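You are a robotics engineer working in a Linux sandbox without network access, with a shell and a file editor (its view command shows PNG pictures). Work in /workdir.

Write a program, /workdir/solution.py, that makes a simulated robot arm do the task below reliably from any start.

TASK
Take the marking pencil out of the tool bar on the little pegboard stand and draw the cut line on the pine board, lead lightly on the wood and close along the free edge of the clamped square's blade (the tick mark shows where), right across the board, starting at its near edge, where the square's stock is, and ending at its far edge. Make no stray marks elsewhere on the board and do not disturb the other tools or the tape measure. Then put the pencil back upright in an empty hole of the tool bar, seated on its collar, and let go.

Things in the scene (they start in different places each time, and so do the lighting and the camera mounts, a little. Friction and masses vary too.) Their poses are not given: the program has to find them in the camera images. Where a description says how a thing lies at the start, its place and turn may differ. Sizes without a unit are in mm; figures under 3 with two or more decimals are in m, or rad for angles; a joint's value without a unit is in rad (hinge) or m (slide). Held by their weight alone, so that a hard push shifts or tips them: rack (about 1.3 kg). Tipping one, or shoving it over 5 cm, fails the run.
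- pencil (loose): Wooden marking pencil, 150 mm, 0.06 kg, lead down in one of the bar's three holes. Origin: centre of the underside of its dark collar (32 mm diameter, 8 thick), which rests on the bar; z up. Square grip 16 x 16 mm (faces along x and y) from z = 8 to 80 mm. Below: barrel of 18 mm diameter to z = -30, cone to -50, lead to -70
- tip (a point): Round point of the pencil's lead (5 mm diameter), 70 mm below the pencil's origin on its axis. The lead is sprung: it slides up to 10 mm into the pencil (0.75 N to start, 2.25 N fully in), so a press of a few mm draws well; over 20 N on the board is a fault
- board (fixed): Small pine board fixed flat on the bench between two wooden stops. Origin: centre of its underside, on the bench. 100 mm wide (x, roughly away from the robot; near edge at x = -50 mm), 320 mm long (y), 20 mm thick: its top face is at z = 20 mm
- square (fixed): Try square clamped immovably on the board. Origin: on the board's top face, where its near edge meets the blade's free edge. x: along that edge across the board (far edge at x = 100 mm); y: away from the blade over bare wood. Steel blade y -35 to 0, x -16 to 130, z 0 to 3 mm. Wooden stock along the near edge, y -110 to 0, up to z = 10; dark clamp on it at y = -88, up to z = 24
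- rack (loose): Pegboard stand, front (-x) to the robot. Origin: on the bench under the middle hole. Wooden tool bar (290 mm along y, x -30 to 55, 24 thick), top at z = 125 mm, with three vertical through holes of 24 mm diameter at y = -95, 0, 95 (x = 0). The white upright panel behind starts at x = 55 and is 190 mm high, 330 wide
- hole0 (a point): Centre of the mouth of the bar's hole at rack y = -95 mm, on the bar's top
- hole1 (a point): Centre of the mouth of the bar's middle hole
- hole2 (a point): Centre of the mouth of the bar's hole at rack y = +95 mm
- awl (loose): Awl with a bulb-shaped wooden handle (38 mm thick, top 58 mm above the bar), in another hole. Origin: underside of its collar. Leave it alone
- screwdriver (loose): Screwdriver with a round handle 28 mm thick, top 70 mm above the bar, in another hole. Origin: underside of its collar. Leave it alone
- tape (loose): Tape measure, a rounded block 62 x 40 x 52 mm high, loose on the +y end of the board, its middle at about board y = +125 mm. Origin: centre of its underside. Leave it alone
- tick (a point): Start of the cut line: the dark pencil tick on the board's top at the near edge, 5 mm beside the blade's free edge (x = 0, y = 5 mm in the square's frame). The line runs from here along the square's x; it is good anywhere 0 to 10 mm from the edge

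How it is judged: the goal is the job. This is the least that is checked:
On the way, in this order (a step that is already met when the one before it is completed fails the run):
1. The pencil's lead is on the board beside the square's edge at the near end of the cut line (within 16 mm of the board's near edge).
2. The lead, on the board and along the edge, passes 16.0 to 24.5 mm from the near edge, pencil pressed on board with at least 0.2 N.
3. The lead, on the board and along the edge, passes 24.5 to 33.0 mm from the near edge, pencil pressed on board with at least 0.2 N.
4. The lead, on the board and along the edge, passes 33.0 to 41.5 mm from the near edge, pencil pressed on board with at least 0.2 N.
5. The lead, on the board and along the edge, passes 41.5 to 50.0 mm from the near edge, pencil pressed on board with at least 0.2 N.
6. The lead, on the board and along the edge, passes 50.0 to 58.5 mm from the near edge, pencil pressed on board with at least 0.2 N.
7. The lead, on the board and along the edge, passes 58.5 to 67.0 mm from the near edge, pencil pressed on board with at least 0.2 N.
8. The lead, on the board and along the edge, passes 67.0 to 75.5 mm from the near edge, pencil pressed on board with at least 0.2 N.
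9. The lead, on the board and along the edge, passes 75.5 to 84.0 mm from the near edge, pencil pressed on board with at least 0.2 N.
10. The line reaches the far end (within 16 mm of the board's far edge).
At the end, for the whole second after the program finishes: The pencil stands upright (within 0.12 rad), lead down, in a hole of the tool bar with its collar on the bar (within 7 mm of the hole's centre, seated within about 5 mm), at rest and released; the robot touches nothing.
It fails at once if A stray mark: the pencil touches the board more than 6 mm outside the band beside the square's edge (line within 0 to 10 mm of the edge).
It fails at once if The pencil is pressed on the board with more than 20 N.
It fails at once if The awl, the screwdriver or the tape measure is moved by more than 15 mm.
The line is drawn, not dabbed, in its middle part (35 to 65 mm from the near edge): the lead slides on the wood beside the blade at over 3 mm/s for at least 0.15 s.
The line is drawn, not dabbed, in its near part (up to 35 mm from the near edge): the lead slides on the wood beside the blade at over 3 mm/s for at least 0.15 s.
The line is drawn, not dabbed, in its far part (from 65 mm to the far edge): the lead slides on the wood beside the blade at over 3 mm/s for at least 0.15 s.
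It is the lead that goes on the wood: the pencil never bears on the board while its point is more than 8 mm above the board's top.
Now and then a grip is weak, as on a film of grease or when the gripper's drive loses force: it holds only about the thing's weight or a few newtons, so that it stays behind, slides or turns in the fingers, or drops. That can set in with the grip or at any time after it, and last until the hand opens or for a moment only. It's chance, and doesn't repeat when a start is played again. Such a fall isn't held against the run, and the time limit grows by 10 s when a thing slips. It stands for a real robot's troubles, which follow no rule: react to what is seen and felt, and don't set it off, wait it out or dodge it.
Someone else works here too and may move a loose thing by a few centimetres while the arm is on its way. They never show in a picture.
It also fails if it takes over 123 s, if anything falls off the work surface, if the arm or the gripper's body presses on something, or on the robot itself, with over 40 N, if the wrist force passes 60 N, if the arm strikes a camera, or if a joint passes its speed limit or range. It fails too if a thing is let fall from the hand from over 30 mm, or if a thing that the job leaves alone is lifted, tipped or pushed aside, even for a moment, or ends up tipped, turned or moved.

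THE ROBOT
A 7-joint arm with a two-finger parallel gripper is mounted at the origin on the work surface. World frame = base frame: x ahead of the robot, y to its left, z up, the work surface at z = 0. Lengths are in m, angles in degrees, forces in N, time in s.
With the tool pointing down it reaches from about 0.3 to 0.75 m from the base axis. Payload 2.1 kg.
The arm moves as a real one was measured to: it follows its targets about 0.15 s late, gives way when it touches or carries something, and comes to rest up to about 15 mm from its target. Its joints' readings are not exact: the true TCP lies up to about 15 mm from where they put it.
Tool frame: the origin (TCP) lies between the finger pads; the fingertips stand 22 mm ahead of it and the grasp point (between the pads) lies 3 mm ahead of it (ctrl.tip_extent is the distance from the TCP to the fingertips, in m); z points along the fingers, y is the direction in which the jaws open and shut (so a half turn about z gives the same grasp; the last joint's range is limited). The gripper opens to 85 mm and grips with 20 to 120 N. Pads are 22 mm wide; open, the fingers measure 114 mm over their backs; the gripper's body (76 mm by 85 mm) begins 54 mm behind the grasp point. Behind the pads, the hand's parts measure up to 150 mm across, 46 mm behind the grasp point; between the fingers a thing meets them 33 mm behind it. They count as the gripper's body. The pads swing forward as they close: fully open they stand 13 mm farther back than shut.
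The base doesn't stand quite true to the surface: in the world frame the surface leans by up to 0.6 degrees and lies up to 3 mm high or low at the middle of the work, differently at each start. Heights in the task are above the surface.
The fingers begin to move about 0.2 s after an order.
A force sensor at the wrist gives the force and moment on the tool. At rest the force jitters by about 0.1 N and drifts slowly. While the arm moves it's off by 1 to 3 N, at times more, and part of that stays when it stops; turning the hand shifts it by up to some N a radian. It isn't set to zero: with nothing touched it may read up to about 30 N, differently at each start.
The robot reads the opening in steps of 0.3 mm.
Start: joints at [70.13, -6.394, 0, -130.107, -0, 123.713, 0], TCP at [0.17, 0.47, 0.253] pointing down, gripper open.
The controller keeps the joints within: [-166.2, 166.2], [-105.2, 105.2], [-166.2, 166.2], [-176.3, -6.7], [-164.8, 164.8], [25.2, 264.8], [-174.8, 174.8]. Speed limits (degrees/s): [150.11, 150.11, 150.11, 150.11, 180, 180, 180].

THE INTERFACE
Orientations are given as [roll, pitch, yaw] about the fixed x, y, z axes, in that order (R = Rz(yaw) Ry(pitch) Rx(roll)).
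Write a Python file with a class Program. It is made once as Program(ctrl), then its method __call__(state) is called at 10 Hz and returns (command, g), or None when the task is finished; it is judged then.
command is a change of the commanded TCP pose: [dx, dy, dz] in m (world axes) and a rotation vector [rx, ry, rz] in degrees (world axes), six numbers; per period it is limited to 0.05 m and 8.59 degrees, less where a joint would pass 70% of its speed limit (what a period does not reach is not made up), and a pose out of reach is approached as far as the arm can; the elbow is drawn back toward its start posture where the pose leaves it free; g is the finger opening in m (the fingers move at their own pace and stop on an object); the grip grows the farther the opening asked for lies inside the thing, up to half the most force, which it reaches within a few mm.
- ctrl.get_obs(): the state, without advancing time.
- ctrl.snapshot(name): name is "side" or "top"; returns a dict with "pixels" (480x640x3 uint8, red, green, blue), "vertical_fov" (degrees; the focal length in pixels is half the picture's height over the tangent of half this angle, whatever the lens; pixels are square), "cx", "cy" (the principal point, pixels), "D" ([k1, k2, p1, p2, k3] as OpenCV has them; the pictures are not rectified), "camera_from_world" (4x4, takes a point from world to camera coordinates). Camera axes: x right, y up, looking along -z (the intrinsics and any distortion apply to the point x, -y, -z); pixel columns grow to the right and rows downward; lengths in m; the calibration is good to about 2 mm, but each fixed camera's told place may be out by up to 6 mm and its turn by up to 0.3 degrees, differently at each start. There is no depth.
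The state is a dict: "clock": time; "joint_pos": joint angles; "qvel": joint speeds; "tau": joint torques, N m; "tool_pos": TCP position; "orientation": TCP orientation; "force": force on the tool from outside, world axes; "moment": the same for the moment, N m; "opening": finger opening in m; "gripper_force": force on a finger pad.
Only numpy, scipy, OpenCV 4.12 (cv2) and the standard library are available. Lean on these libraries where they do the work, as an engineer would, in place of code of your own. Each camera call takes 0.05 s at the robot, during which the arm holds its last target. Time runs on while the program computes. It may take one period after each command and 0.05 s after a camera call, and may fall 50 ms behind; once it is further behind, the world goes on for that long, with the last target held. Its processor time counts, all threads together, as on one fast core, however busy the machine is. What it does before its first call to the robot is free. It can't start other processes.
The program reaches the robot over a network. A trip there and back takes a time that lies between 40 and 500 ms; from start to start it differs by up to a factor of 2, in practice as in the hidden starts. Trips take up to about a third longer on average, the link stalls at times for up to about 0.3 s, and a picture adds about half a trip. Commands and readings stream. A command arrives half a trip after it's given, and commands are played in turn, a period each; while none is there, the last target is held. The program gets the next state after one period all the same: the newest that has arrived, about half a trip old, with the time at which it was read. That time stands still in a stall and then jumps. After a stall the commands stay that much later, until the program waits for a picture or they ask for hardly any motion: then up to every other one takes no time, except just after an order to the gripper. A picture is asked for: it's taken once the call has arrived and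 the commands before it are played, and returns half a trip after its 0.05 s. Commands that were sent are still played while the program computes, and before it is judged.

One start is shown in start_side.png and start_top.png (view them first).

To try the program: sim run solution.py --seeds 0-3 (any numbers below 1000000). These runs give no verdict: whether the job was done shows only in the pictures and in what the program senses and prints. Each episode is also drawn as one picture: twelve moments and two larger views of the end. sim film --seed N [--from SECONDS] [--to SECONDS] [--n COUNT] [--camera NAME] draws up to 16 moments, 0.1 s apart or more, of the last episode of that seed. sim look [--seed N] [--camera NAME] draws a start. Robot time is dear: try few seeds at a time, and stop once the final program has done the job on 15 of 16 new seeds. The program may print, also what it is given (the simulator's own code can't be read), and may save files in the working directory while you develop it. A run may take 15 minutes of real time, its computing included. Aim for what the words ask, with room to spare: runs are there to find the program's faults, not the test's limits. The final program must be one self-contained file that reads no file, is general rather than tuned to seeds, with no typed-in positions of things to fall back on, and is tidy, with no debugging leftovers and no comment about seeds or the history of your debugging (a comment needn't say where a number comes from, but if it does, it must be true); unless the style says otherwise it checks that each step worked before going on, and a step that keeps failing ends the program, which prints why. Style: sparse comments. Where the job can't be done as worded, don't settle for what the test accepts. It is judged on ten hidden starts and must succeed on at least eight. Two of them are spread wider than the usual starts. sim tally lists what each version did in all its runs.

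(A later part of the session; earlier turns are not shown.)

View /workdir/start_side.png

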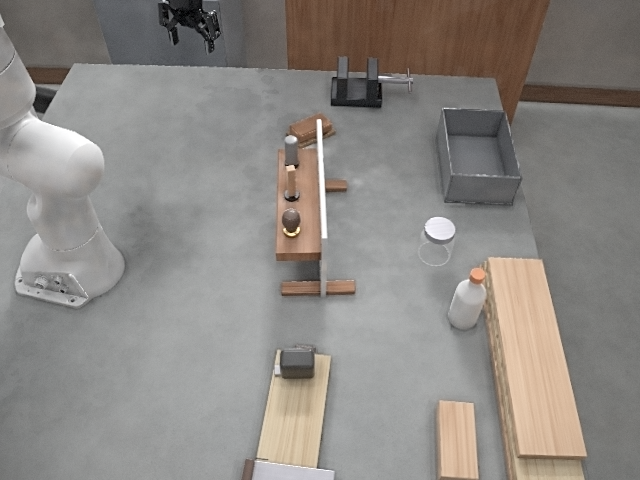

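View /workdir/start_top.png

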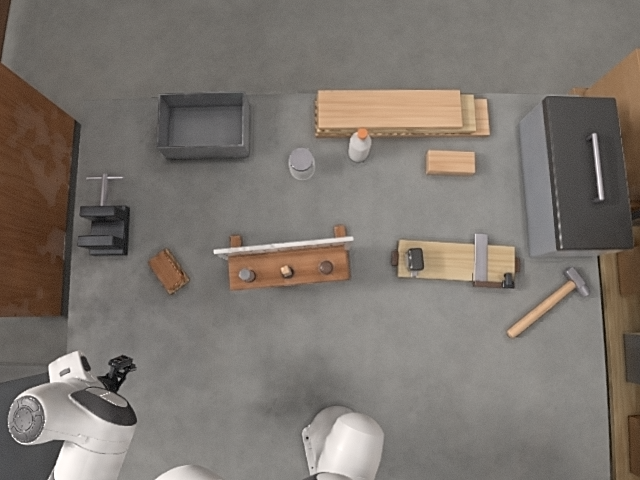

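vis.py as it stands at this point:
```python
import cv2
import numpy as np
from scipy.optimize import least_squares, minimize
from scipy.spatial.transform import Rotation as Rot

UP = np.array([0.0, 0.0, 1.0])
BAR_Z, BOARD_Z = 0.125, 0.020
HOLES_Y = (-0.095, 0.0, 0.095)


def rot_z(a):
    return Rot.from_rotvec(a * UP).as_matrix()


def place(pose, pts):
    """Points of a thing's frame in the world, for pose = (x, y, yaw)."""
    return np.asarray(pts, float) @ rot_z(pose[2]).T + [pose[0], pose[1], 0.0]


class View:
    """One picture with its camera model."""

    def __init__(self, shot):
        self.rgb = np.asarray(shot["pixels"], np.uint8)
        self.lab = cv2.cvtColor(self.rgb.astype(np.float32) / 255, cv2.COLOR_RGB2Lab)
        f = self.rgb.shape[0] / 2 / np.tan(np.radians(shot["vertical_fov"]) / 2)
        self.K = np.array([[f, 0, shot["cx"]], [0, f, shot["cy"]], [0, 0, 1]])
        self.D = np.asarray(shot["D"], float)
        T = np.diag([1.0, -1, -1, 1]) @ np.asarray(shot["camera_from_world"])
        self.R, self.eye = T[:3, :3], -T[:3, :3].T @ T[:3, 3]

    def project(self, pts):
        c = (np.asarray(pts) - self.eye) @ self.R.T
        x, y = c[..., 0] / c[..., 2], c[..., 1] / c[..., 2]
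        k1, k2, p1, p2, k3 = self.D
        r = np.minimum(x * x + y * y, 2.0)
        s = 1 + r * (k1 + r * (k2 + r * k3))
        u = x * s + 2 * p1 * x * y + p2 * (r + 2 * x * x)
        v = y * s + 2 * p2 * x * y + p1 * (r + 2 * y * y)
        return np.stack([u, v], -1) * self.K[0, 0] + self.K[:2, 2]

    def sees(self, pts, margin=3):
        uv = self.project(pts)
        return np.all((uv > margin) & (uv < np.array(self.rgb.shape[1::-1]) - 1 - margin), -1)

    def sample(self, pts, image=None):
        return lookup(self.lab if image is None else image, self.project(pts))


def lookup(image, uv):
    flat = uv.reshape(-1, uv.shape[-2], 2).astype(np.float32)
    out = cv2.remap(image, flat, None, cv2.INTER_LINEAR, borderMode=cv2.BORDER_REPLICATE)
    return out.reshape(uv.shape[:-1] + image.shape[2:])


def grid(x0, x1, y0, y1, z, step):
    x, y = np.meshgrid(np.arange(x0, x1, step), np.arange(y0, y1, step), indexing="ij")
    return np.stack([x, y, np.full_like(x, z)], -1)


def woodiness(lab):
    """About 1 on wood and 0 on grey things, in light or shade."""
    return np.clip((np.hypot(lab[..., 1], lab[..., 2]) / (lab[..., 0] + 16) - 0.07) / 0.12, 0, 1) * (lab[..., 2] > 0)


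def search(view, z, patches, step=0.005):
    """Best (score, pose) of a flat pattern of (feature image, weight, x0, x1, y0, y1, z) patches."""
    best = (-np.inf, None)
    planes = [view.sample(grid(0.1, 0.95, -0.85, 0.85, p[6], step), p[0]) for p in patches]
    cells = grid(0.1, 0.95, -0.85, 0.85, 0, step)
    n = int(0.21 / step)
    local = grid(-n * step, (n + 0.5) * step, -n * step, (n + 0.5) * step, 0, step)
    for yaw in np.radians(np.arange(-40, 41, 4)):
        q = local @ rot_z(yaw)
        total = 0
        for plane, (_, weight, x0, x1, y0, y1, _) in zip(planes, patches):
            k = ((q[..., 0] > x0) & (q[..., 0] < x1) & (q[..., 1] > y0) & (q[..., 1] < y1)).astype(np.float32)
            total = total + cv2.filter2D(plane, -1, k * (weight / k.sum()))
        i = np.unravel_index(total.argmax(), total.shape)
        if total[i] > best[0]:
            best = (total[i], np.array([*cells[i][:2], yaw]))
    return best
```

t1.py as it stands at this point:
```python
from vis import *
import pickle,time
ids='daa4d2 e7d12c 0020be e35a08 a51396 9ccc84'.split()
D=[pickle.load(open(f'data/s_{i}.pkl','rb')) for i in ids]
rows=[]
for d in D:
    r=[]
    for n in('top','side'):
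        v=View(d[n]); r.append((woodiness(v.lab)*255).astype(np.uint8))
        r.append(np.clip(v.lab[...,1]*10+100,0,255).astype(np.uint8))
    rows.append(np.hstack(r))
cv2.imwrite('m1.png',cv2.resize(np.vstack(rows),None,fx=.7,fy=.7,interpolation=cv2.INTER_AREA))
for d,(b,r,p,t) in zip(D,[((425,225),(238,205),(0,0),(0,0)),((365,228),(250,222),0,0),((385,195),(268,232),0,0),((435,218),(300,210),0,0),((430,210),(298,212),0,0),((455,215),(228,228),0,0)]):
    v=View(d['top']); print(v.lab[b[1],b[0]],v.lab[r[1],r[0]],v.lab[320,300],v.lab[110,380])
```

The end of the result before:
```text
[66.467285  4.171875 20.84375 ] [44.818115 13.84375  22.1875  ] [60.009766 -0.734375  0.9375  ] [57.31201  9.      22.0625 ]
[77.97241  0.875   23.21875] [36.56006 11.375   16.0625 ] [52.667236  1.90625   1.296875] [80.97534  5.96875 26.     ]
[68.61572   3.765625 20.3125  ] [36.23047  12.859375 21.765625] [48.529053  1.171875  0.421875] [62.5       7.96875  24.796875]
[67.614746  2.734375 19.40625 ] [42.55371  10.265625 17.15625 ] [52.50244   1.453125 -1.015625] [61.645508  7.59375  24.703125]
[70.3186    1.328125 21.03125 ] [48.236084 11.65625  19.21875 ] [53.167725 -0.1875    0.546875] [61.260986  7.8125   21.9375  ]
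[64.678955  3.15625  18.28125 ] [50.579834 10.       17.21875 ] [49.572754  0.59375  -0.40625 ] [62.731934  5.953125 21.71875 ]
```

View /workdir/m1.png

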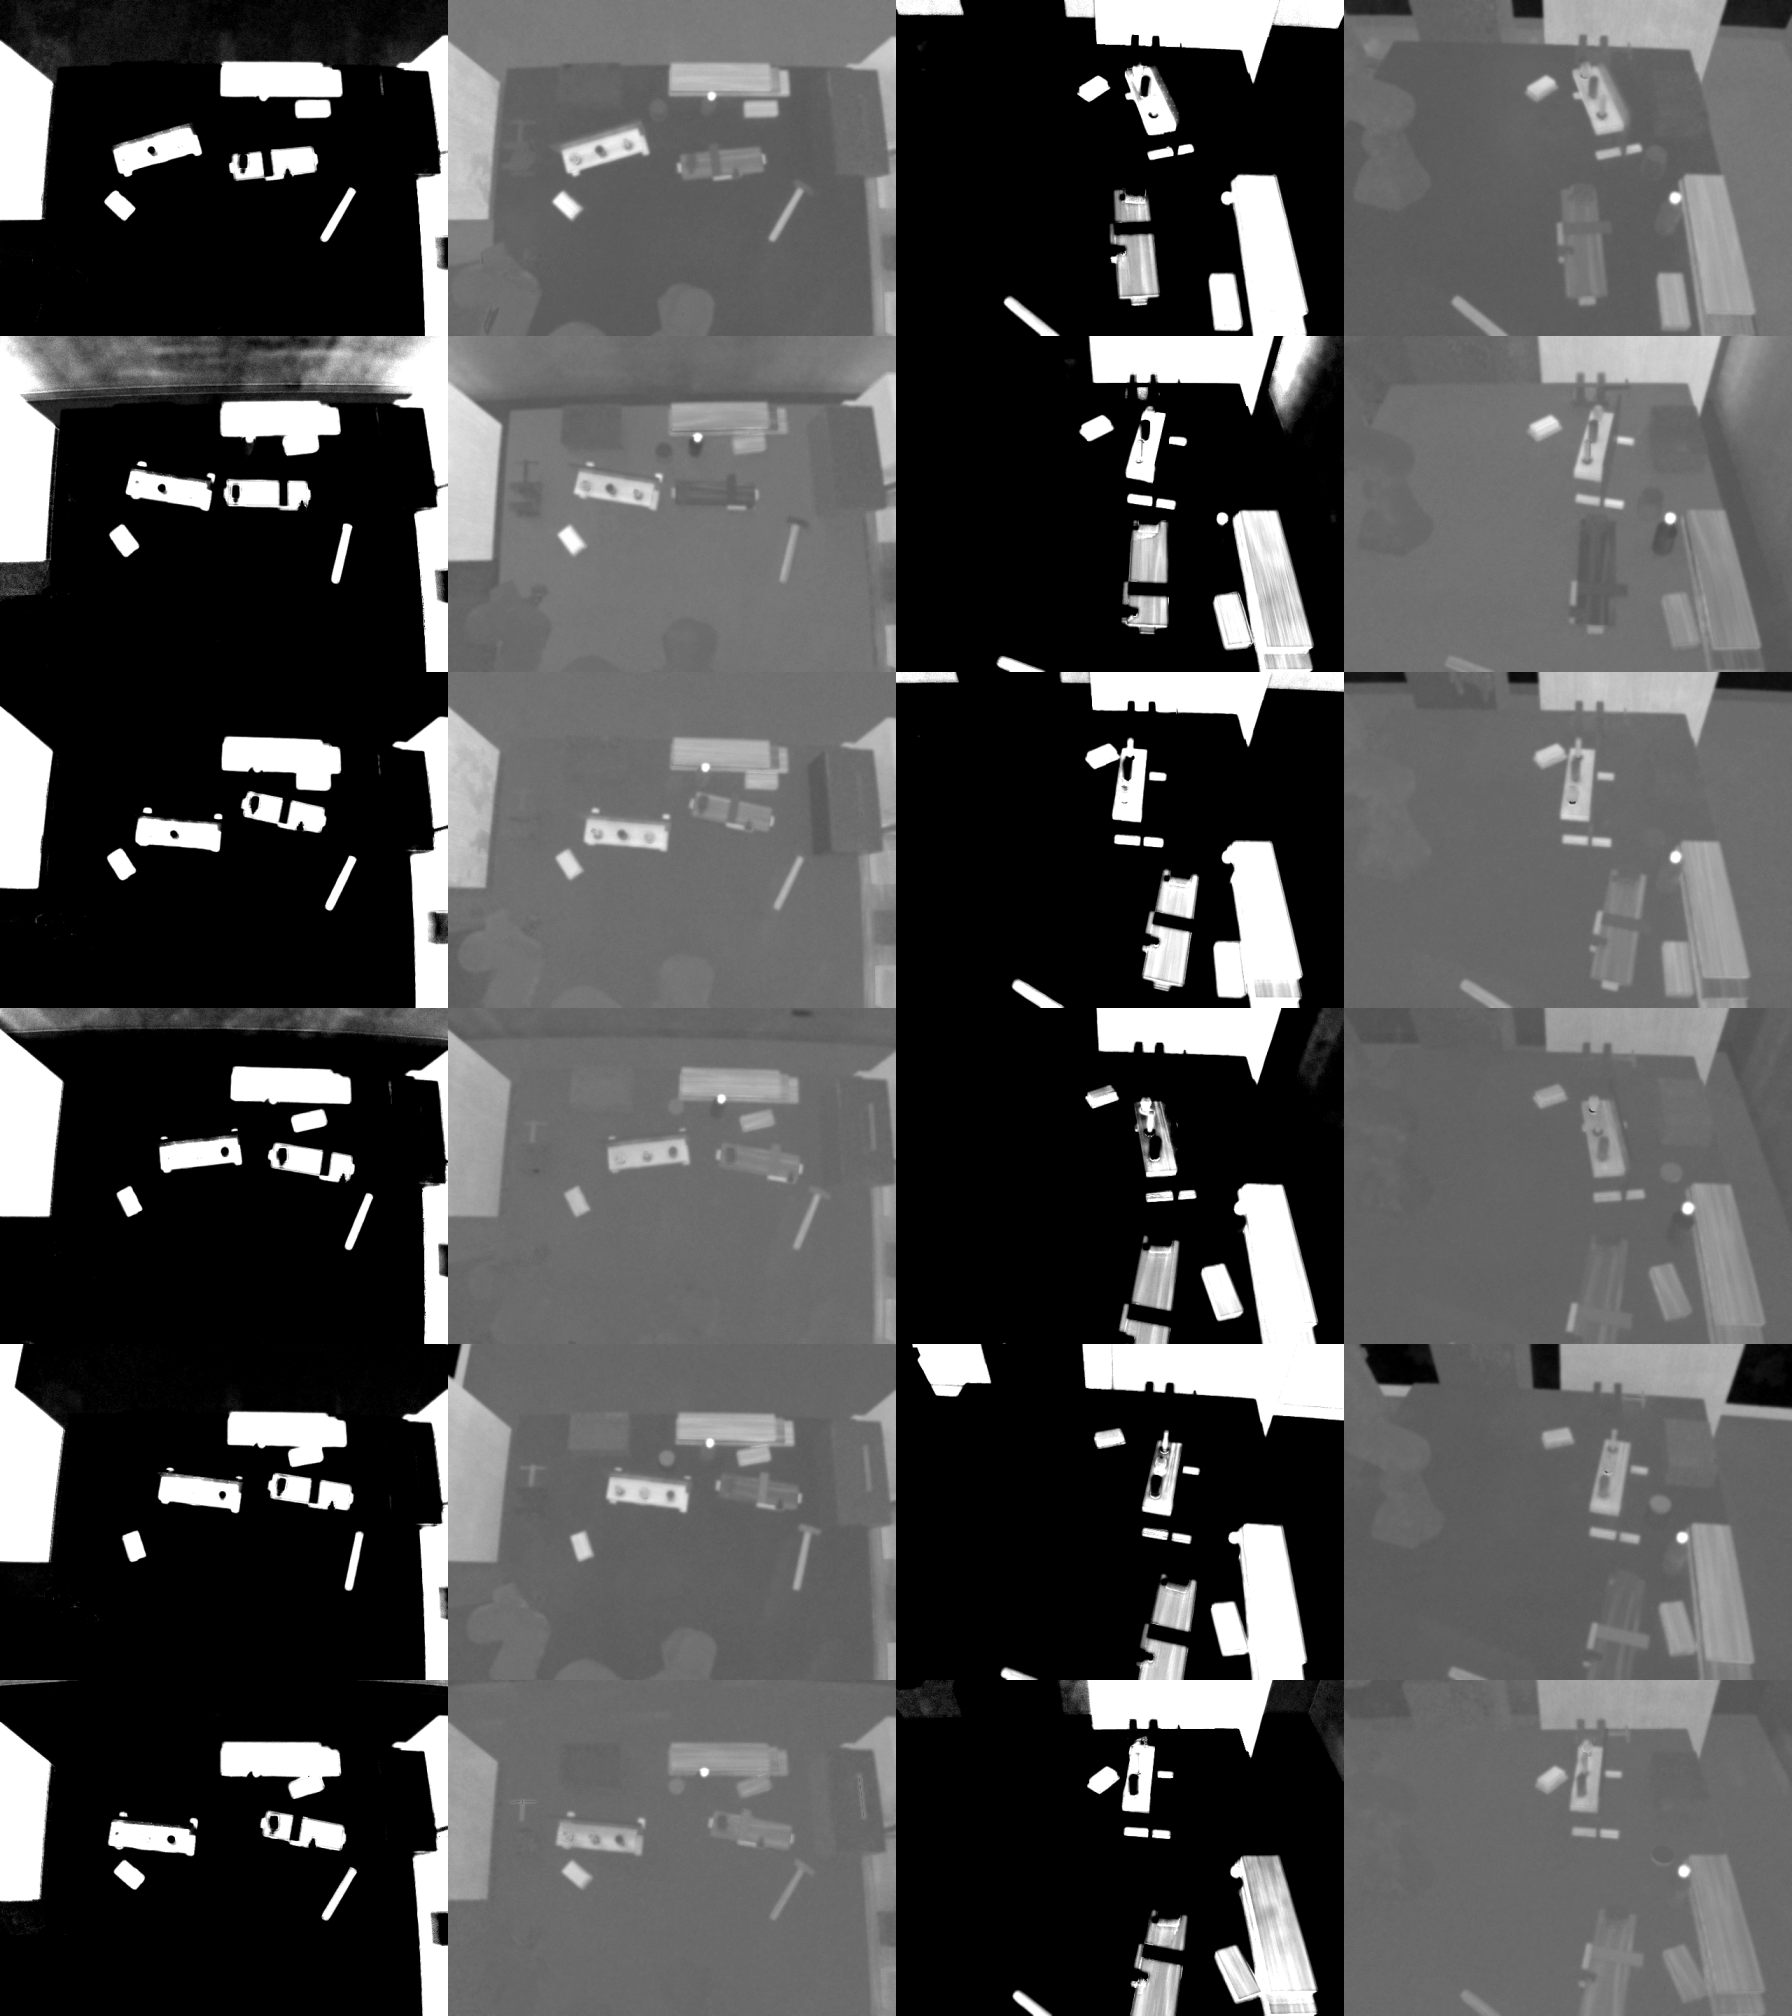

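```bash
cd /workdir; python3 - <<'E'
s=open('vis.py').read()
s=s[:s.index('def woodiness')]
s+='''def wood_maps(view):
    """Soft masks of all wood, of the bar's reddish wood and of pine, in light or shade."""
    L, a, b = np.moveaxis(view.lab, -1, 0)
    a, b = a - np.median(a[200:400, 100:500]), b - np.median(b[200:400, 100:500])
    wood = np.clip((np.hypot(a, b) / (L + 16) - 0.07) / 0.10, 0, 1) * (b > 0)
    red = np.clip((np.degrees(np.arctan2(a, b)) - 15) / 10, 0, 1)
    return wood, wood * red, wood * (1 - red)


def search(view, patches, step=0.005):
    """Best (score, pose) on the bench for a pattern of (image, weight, x0, x1, y0, y1, z) patches."""
    area = (0.1, 0.95, -0.85, 0.85)
    planes = [view.sample(grid(*area, p[6], step), p[0]) for p in patches]
    cells = grid(*area, 0, step)
    half = 0.21
    local = grid(-half, half + step / 2, -half, half + step / 2, 0, step)
    best = (-np.inf, None)
    for yaw in np.radians(np.arange(-40, 41, 4)):
        x, y, _ = np.moveaxis(local @ rot_z(yaw), -1, 0)
        total = 0
        for plane, (_, weight, x0, x1, y0, y1, _) in zip(planes, patches):
            k = ((x > x0) & (x < x1) & (y > y0) & (y < y1)).astype(np.float32)
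            total = total + cv2.filter2D(plane, -1, k * (weight / k.sum()))
        i = np.unravel_index(total.argmax(), total.shape)
        if total[i] > best[0]:
            best = (total[i], np.array([*cells[i][:2], yaw]))
    return best


def edge_points(edges, spacing=0.006):
    """Sample points and directions along (start, end) segments given in mm."""
    pts, dirs = [], []
    for a, b in np.asarray(edges, float) / 1000:
        n = max(2, int(np.linalg.norm(b - a) / spacing))
        pts.append(np.linspace(a, b, n))
        dirs.append(np.tile((b - a) / np.linalg.norm(b - a), (n, 1)))
    return np.vstack(pts), np.vstack(dirs)


def contrast(view, pts, dirs):
    """Colour step across the image of each edge point, saturating at 1."""
    uv = view.project(pts)
    t = view.project(pts + 0.002 * dirs) - uv
    n = t[..., ::-1] * [1, -1] / np.linalg.norm(t, axis=-1, keepdims=True)
    d = (lookup(view.smooth, uv + 0.7 * n) - lookup(view.smooth, uv - 0.7 * n)) * [1, 2, 2]
    m = np.linalg.norm(d, axis=-1)
    return m / (m + 12) * view.sees(pts)


def fit_edges(view, edges, pose, reach, turn):
    """Pose near the given one whose edges best match the picture, and their mean contrast."""
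    pts, dirs = edge_points(edges)
    pose = np.array(pose, float)
    for r, a in ((reach, turn), (0.003, turn / 3), (0.0008, turn / 10)):
        n = 2 * max(4, int(r / 0.0015)) + 1
        shifts = np.stack(np.meshgrid(*[np.linspace(-r, r, n)] * 2, [0.0]), -1).reshape(-1, 1, 3)
        best = (-1.0, pose)
        for yaw in pose[2] + np.unique(np.linspace(-a, a, 7)):
            p = place([pose[0], pose[1], yaw], pts) + shifts
            score = contrast(view, p, dirs @ rot_z(yaw).T).mean(1)
            i = score.argmax()
            if score[i] > best[0]:
                best = (score[i], np.array([pose[0] + shifts[i, 0, 0], pose[1] + shifts[i, 0, 1], yaw]))
        pose = best[1]
    return pose, best[0]
'''
s=s.replace("        f = self.rgb.shape[0]","        self.smooth = cv2.GaussianBlur(self.lab, (0, 0), 0.7)\n        f = self.rgb.shape[0]")
open('vis.py','w').write(s)
E
cat > t1.py <<'E'
from vis import *
import pickle,time
np.set_printoptions(precision=4,suppress=True)
ids='daa4d2 e7d12c 0020be e35a08 a51396 9ccc84'.split()
D=[pickle.load(open(f'data/s_{i}.pkl','rb')) for i in ids]
RACK=[((-30,-145,125),(-30,145,125)),((-30,-145,125),(55,-145,125)),((-30,145,125),(55,145,125)),((55,-165,190),(55,165,190)),((63,-165,190),(63,165,190))]
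BOARD=[((-50,-160,20),(-50,160,20)),((50,-160,20),(50,160,20)),((-50,-160,20),(50,-160,20)),((-50,160,20),(50,160,20))]
SQ=[((0,0,23),(130,0,23)),((0,-35,23),(130,-35,23)),((130,0,23),(130,-35,23)),((0,5,20),(0,70,20)),((100,5,20),(100,70,20)),((100,-40,20),(100,-100,20)),((0,0,30),(0,-70,30))]
def draw(v,E,pose,c,S=5,w=150,h=110):
    c=v.project(c); im=cv2.resize(cv2.getRectSubPix(v.rgb,(w,h),tuple(c)),None,fx=S,fy=S,interpolation=cv2.INTER_CUBIC)[...,::-1].copy()
    for e,p in zip(E,pose):
      for u in v.project(place(p,edge_points(e)[0])):
        q=((u-c+[(w-1)/2,(h-1)/2]+.5)*S-.5); cv2.circle(im,tuple(np.round(q).astype(int)),1,(0,255,0),-1)
    return im
A=[];B=[]
for d in D:
    top,side=View(d['top']),View(d['side'])
    wood,red,pine=wood_maps(top); t=time.time()
    sr,r=search(top,[(red,2,-.03,.055,-.145,.145,.125),(wood,-1,-.05,.075,-.165,.165,.125)])
    sb,b=search(top,[(pine,2,-.05,.05,-.16,.16,.02),(wood,-1.5,-.07,.07,-.18,.18,.02),(pine,-.4,-.02,.02,.11,.14,.06)])
    t1=time.time()-t
    r1,s1=fit_edges(top,RACK,r,.008,.05); r2,s2=fit_edges(side,RACK,r1,.018,.015)
    b1,s3=fit_edges(top,BOARD,b,.008,.05)
    g=place(b1,grid(-.03,.04,-.15,.1,.023,.001)); prof=top.sample(g,wood).mean(0); k=np.convolve(prof,np.ones(35)/35,'valid'); y=-.15+.001*k.argmin()+.0345
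    q=np.r_[place(b1,[-.05,y,0])[:2],b1[2]]
    q1,s4=fit_edges(top,SQ,q,.003,0); q2,s5=fit_edges(side,SQ,q1,.018,.015)
    print(round(sr,2),round(sb,2),r1,r2-r1,b1,round(y,3),q1-q,q2-q1,np.round([s1,s2,s3,s4,s5],2),round(t1,2),round(time.time()-t,2))
    A.append(np.vstack([draw(top,[RACK],[r1],[*r1[:2],.14],4,160,90),draw(side,[RACK],[r2],[*r1[:2],.14],4,160,140)]))
    B.append(np.vstack([draw(top,[SQ],[q1],place(q1,[.05,0,.02]),6,100,70),draw(side,[SQ],[q2],place(q1,[.05,0,.02]),6,100,90)]))
cv2.imwrite('m1.png',np.vstack([np.hstack(A[:3]),np.hstack(A[3:])]));cv2.imwrite('m2.png',np.vstack([np.hstack(B[:3]),np.hstack(B[3:])]))
E
python3 t1.py
```

View /workdir/m1.png

View /workdir/m2.png

```text
1.22 0.63 [0.3443 0.847  0.02  ] [ 0.0218 -0.0163  0.0215] [ 0.5352 -0.1586  0.0976] 0.045 [-0.0007  0.      0.    ] [-0.006  -0.0011  0.0015] [0.14 0.07 0.55 0.5  0.53] 0.24 0.6
1.16 0.7 [ 0.548   0.2668 -0.1911] [ 0.0053 -0.0133 -0.0082] [ 0.5542 -0.121  -0.0389] -0.046 [-0.0006  0.      0.    ] [ 0.0058 -0.0158  0.0015] [0.58 0.43 0.61 0.55 0.54] 0.26 0.6
1.2 0.64 [ 0.5114  0.2161 -0.0715] [-0.0016  0.0029  0.0067] [ 0.6418 -0.2053 -0.1967] 0.016 [-0.0002  0.      0.    ] [-0.0004  0.0033  0.0028] [0.49 0.54 0.54 0.53 0.55] 0.25 0.58
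1.14 0.67 [0.5474 0.1548 0.1341] [ 0.     -0.0003  0.0033] [ 0.5618 -0.286  -0.1435] -0.038 [-0.001  -0.0008  0.    ] [ 0.0014  0.0031 -0.0107] [0.48 0.47 0.54 0.5  0.48] 0.24 0.56
1.19 0.66 [ 0.563   0.1562 -0.1181] [0.0008 0.0022 0.0102] [ 0.6075 -0.2942 -0.1452] 0.005 [0.     0.0002 0.    ] [0.0036 0.0007 0.0005] [0.49 0.48 0.56 0.53 0.52] 0.25 0.57
1.11 0.63 [ 0.5218  0.3167 -0.1102] [-0.0016  0.006   0.01  ] [ 0.5727 -0.2801 -0.2056] 0.051 [-0.0008  0.0004  0.    ] [ 0.0029 -0.0035  0.0038] [0.55 0.54 0.57 0.55 0.54] 0.25 0.6
```

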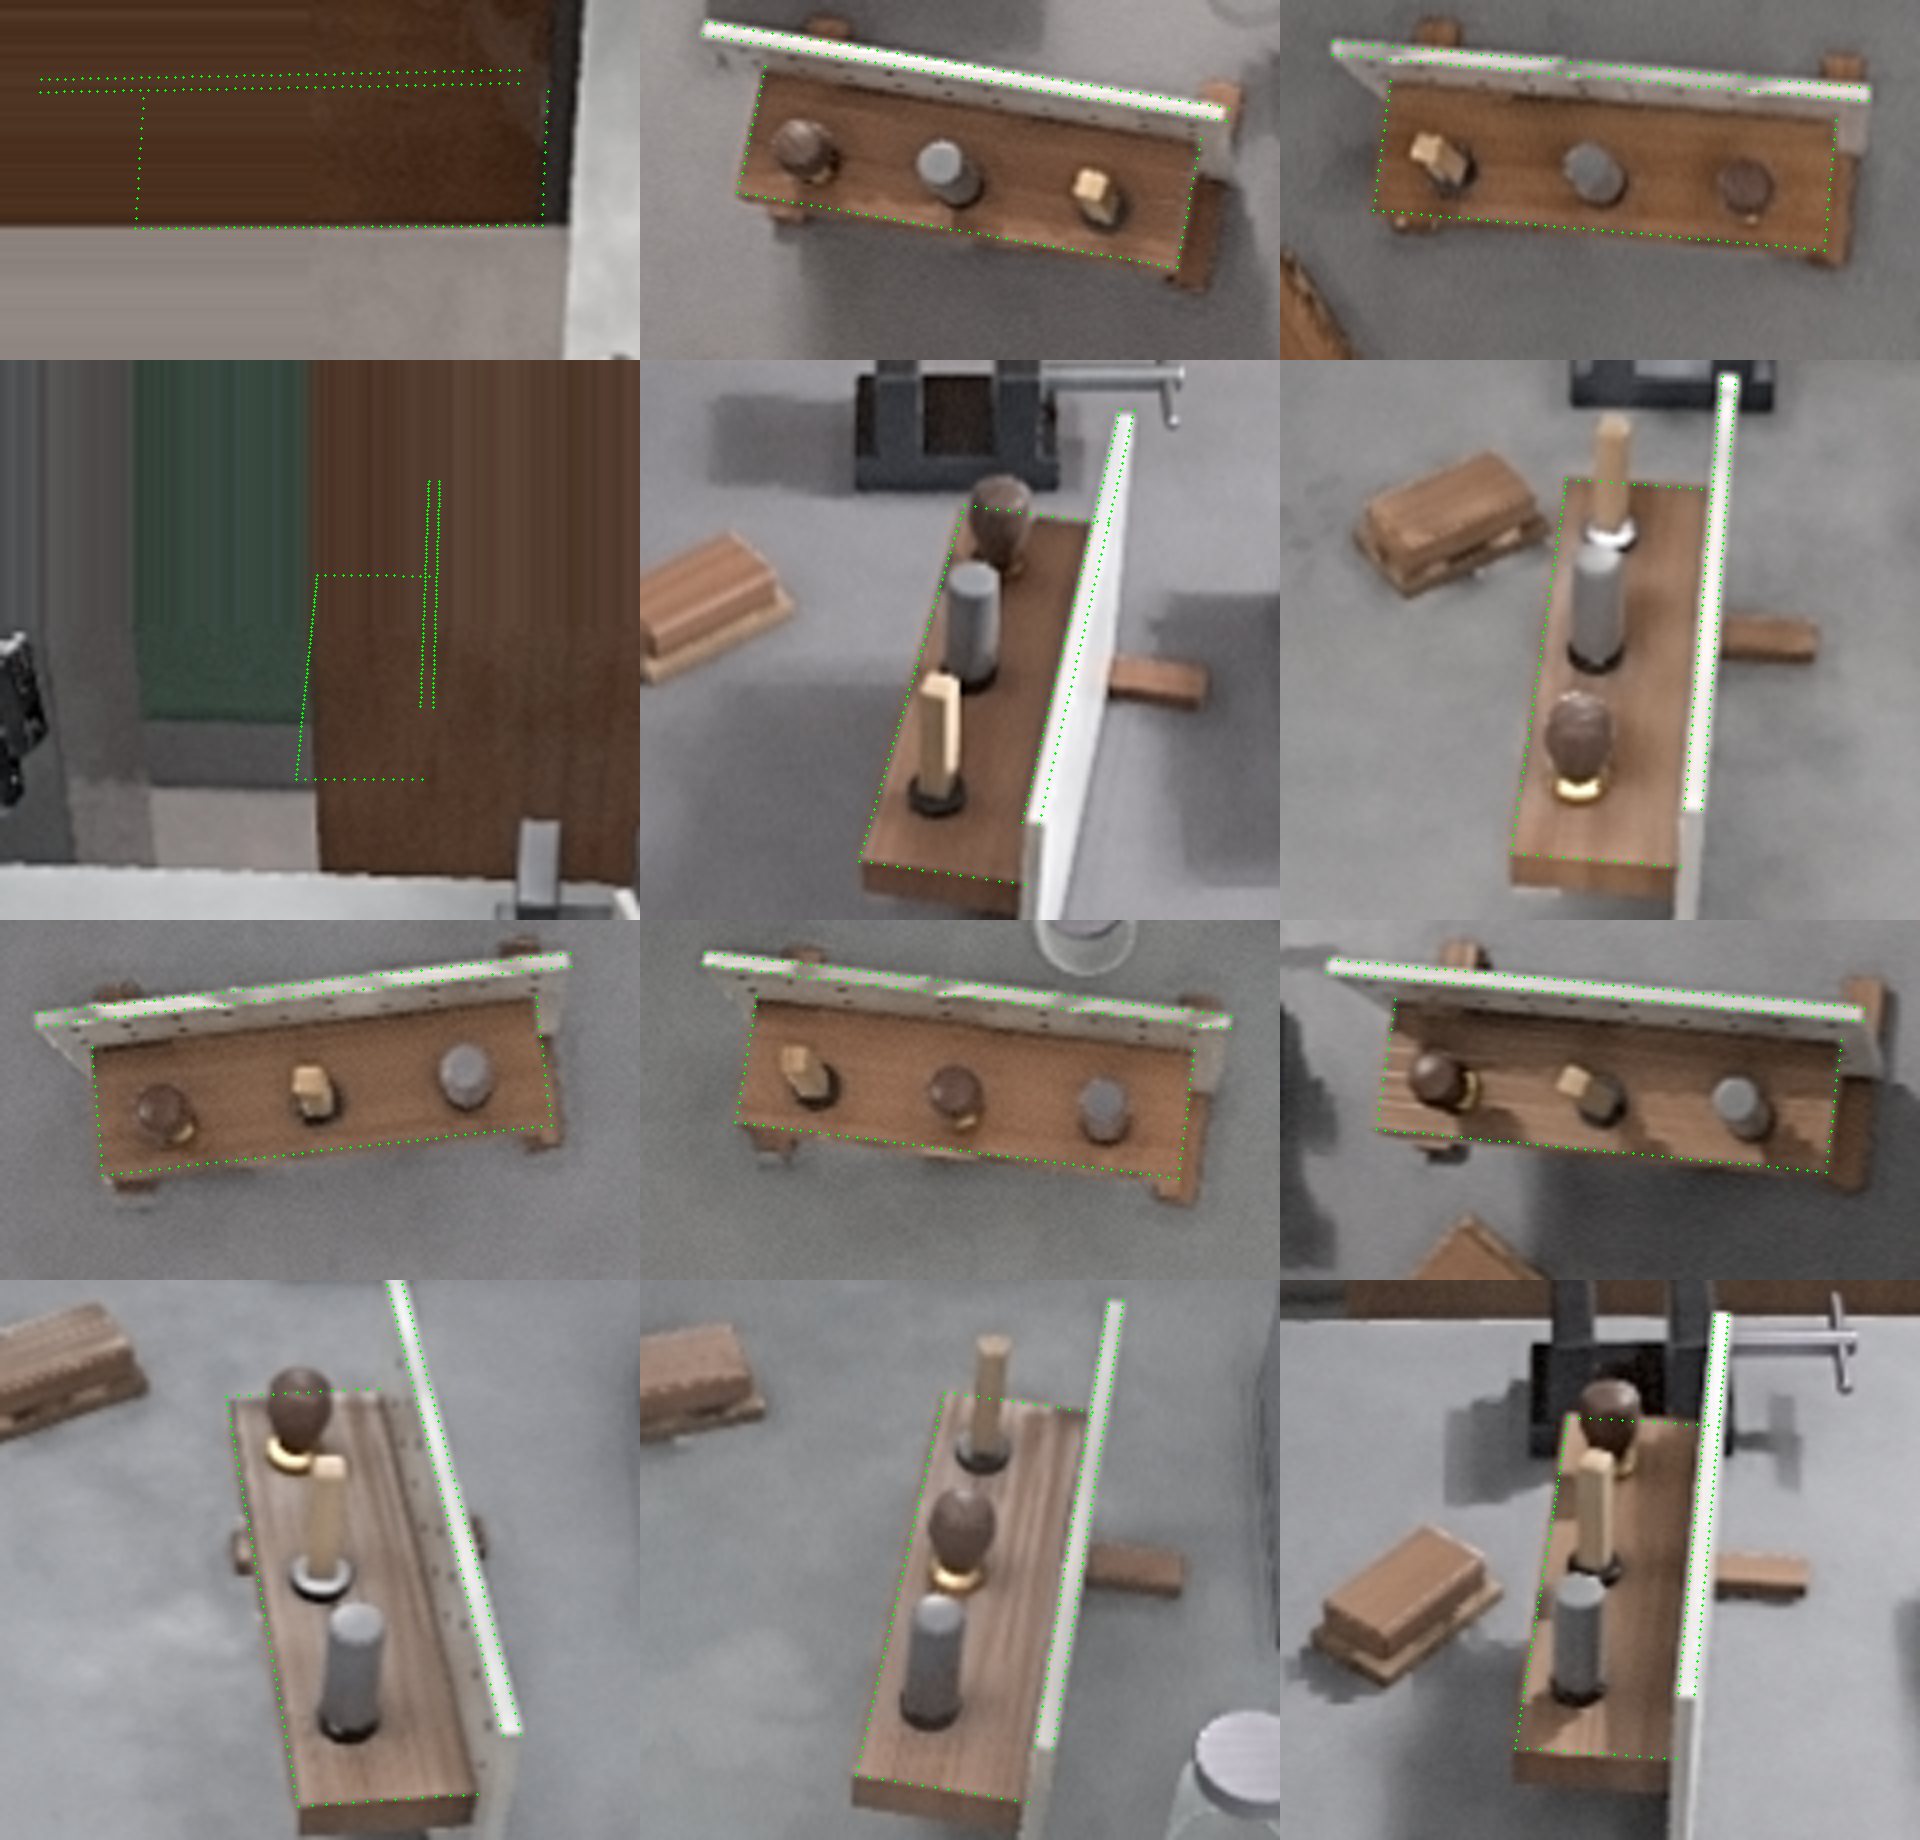

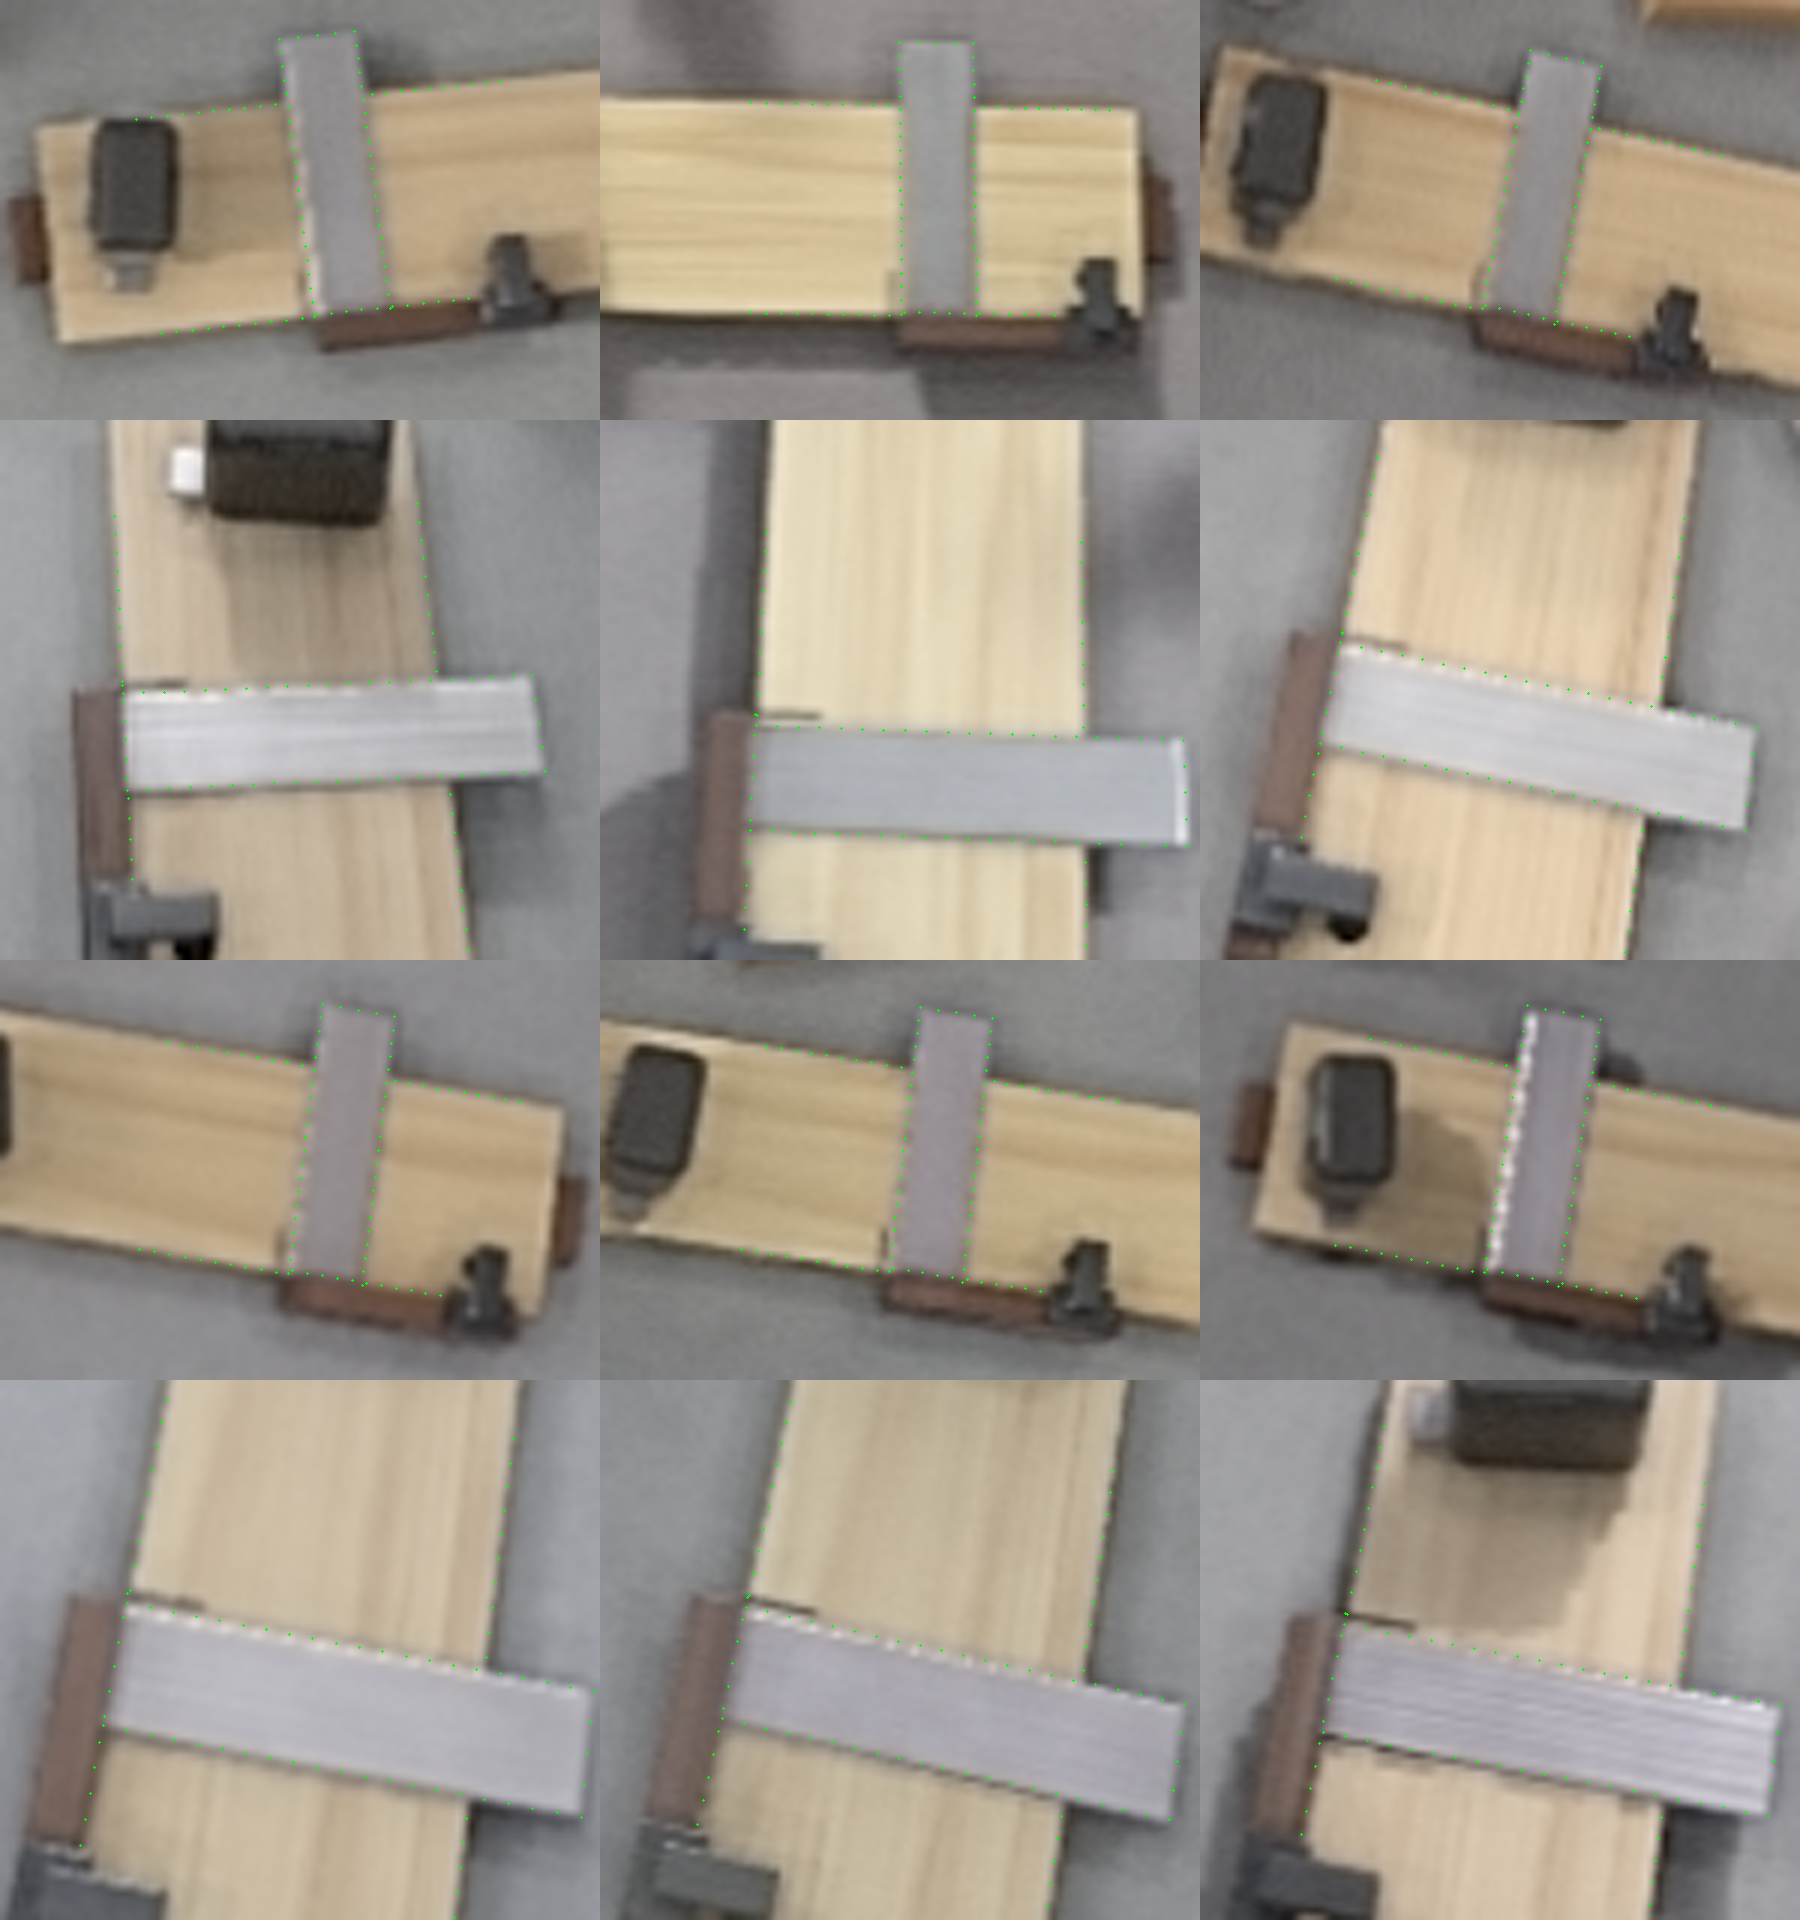

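```bash
cd /workdir; cat > probe1.py <<'E'
import numpy as np, pickle
from scipy.spatial.transform import Rotation as Rot
def ori(yaw,rx=0,ry=0):
    return Rot.from_euler('z',yaw)*Rot.from_rotvec(np.radians([rx,ry,0]))*Rot.from_euler('x',np.pi)
class Program:
    def __init__(s,c):
        s.c=c; s.log=[]; s.shots=[]; s.g=0.0; s.gen=None; s.tag=''
    def __call__(s,st):
        s.st=st
        if s.gen is None:
            s.p=np.array([.17,.47,.253]); s.R=ori(np.radians(70.13)); s.gen=s.run()
        try: p,R=next(s.gen)
        except StopIteration:
            pickle.dump((s.log,s.shots),open('data/p1.pkl','wb')); return None
        cmd=np.r_[p-s.p,(R*s.R.inv()).as_rotvec(degrees=True)]; s.p,s.R=p,R
        s.log.append(dict(st,cmd=p.copy(),cR=R.as_rotvec(),g=s.g,tag=s.tag))
        return cmd,s.g
    def go(s,p,R=None,T=2,w=1.2,lin=False):
        R=s.R if R is None else R; p0,R0=s.p,s.R; rv=(R*R0.inv()).as_rotvec(); n=int(T*10)
        for i in range(1,n+1):
            u=i/n; u=u if lin else u*u*(3-2*u)
            yield p0+(p-p0)*u,Rot.from_rotvec(rv*u)*R0
        for i in range(int(w*10)): yield s.p,s.R
    def fix(s,p,n=2):
        for i in range(n):
            e=p-s.st['tool_pos']; yield from s.go(s.p+e,T=.3,w=1); print(s.tag,'fix',np.round(e*1e3,1),np.round((p-s.st['tool_pos'])*1e3,1))
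    def snap(s,tag):
        s.shots.append(dict(tag=tag,st=s.st,side=s.c.snapshot('side'),top=s.c.snapshot('top')))
        print(tag,s.st['clock'],np.round((s.st['tool_pos']-s.p)*1e3,1),np.round((Rot.from_euler('xyz',s.st['orientation'],degrees=True)*s.R.inv()).as_rotvec(degrees=True),2),np.round(s.st['force'],2),s.st['opening'],s.st['gripper_force'])
    def run(s):
        A=np.array; y=.134; s.snap('start')
        P=A([.44,.155,.22])
        yield from s.go(P,ori(y),3); s.snap('down')
        yield from s.go(P,ori(y,35,0),1.5); s.snap('rx+')
        yield from s.go(P,ori(y,-35,0),2.5); s.snap('rx-')
        yield from s.go(P,ori(y,0,-35),2); s.snap('ry-')
        yield from s.go(P+[0,0,.04],ori(y),1.5,0)
        s.g=.06; P=A([.5474,.1548,.25]); s.tag='above'
        yield from s.go(P,ori(y),1.5); yield from s.fix(P); s.snap('above')
        Q=A([.5474,.1548,.187]); s.tag='desc'
        yield from s.go(s.p+Q-P,T=1.5); yield from s.fix(Q); s.snap('around')
        s.g=0.0; s.tag='close'; yield from s.go(s.p,T=1); s.snap('closed')
        s.tag='lift'; yield from s.go(s.p+[0,0,.11],T=2.5); s.snap('lifted')
        yield from s.go(s.p+[0,0,.05],T=1,w=0); s.tag='over'
        y=-.1435; c,n=np.cos(y),np.sin(y); ex,ey=A([c,n,0]),A([-n,c,0]); O=A([.5618,-.286,.02])-.05*ex-.038*ey
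        tip=O+.02*ex+[0,0,.04]
        yield from s.go(tip+[0,0,.27],ori(y),3,0)
        for tag,rx,ry in(('b0',0,0),('brx-',-20,0),('brx+',20,0),('bry-',0,-25),('bry+',0,25),('b0',0,0)):
            R=ori(y,rx,ry); yield from s.go(tip-R.apply([0,0,.132]),R,2); s.snap(tag)
        P=O+.02*ex-.015*ey+[0,0,.132+.02]; s.tag='pre'
        yield from s.go(P,T=1); yield from s.fix(P); s.snap('pre'); s.tag='touch'
        f0=s.st['force'][2]
        for i in range(90):
            yield s.p+[0,0,-.0006],s.R
            if s.st['force'][2]-f0>6: break
        yield from s.go(s.p,T=.2); s.snap('touch'); s.tag='back'
        for i in range(5): yield from s.go(s.p+[0,0,.003],T=.3,w=.9)
        s.snap('back')
        s.tag='stroke'; yield from s.go(s.p+.08*ex,T=5,lin=True); s.snap('stroke')
        s.tag='steps'; yield from s.go(s.p+[0,0,.03],T=1)
        for d in (ey,-ey,-ex,ex):
            yield from s.go(s.p+.012*d,T=2,w=.5,lin=True)
E
sim run probe1.py --seeds 3; python3 -c "import matplotlib; print(matplotlib.__version__)"
```

```text
seed 3: ran (107.21 s)
  peaks (forces smoothed over 0.04 s; joint_speed as a share of its limit): {'wrist_N': 7.66, 'joint_speed': 0.42}
  printed:
    start 0.0 [-0.1  0.1 -2. ] [-0.24  0.09 -0.  ] [2.3  0.04 0.32] 0.085428 0.0
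    down 4.7417 [-4.1 -3.  -1.5] [-0.71  0.39  1.31] [ 2.1  -0.35  0.2 ] 0.0 0.0
    rx+ 8.1667 [ 0.2 -3.1 -4.6] [-1.62 -0.59 -0.69] [ 2.39 -0.51 -0.17] 0.0 0.0
    rx- 12.6083 [-1.1  3.1 -5.5] [1.74 0.41 1.03] [ 2.35 -0.24  0.02] 0.0 0.0
    ry- 16.5667 [ 2.3  0.3 -5.3] [-1.13  0.85  0.6 ] [ 2.32 -0.48  0.41] 0.0 0.0
    above fix [-2.2  0.7  3.6] [-1.9 -1.1  1.7]
    above fix [-1.9 -1.1  1.7] [-1.3 -0.7  1. ]
    above 24.0917 [ 5.5  1.2 -6.4] [-0.23 -1.17 -0.46] [ 2.43 -0.39  0.1 ] 0.060003 0.0
    desc fix [ 5.6  1.3 -4.5] [3.  0.7 1.3]
    desc fix [3.  0.7 1.3] [ 0.4 -0.  -0.7]
    around 30.1083 [-4.8 -1.6 -1.5] [-0.57  0.36 -0.46] [ 2.67 -0.33  0.37] 0.060003 0.0
    closed 33.025 [-4.4 -2.  -1.3] [-0.57  0.33 -0.48] [ 2.47 -0.8   0.56] 0.015255 58.321677446365356
    lifted 37.425 [ 5.1  1.4 -6.9] [-0.09 -1.04 -0.5 ] [ 2.5  -0.54 -0.74] 0.015255 58.52253198623657
    b0 45.3083 [-1.6  0.8 -2.7] [ 0.43  1.07 -0.42] [ 2.38 -0.62 -0.53] 0.015255 58.51870357990265
    brx- 49.25 [ 2.  -0.2 -6.3] [1.13 1.37 0.32] [ 2.44 -0.49 -0.47] 0.015255 58.54937195777893
    brx+ 53.125 [-0.2 -1.8 -4.7] [-1.36 -0.17 -0.66] [ 2.25 -0.67 -0.66] 0.015255 58.46751630306244
    bry- 57.1 [ 1.6 -0.6 -7.2] [ 1.2   1.07 -0.15] [ 2.61 -0.69 -0.59] 0.015255 58.483977913856506
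    bry+ 61.0417 [ 2.3 -0.1 -5.3] [ 0.77 -1.41  0.73] [ 2.42 -0.47 -0.79] 0.015255 58.503093123435974
    b0 64.95 [ 0.4 -3.  -5.2] [-0.23  1.7  -0.6 ] [ 2.49 -0.69 -0.51] 0.015255 58.50062012672424
    pre fix [3.7 0.1 2.3] [ 1.3 -1.   1.2]
    pre fix [ 1.3 -1.   1.2] [-0.1 -0.1 -0.5]
    pre 70.4667 [-4.9  1.  -3. ] [-0.39  0.95 -0.46] [ 2.53 -0.43 -0.58] 0.015255 58.50198447704315
    touch 79.0583 [-3.1 -0.   7.2] [-0.11  1.31 -0.43] [1.13 0.26 7.81] 0.015255 59.638752937316895
    back 85.7667 [-1.8 -0.9 -4.3] [-0.31  0.99 -0.44] [ 1.82 -0.35  1.3 ] 0.015255 58.84418964385986
    stroke 92.7 [-1.4 -2.7 -1.8] [-0.87 -0.85  1.39] [ 1.97 -0.23  1.01] 0.015255 58.68921875953674
seed 3 drawn, picture: /workdir/pics/film_7_3.png
1 run
Traceback (most recent call last):
  File "<string>", line 1, in <module>
    import matplotlib; print(matplotlib.__version__)
    ^^^^^^^^^^^^^^^^^
ModuleNotFoundError: No module named 'matplotlib'
```

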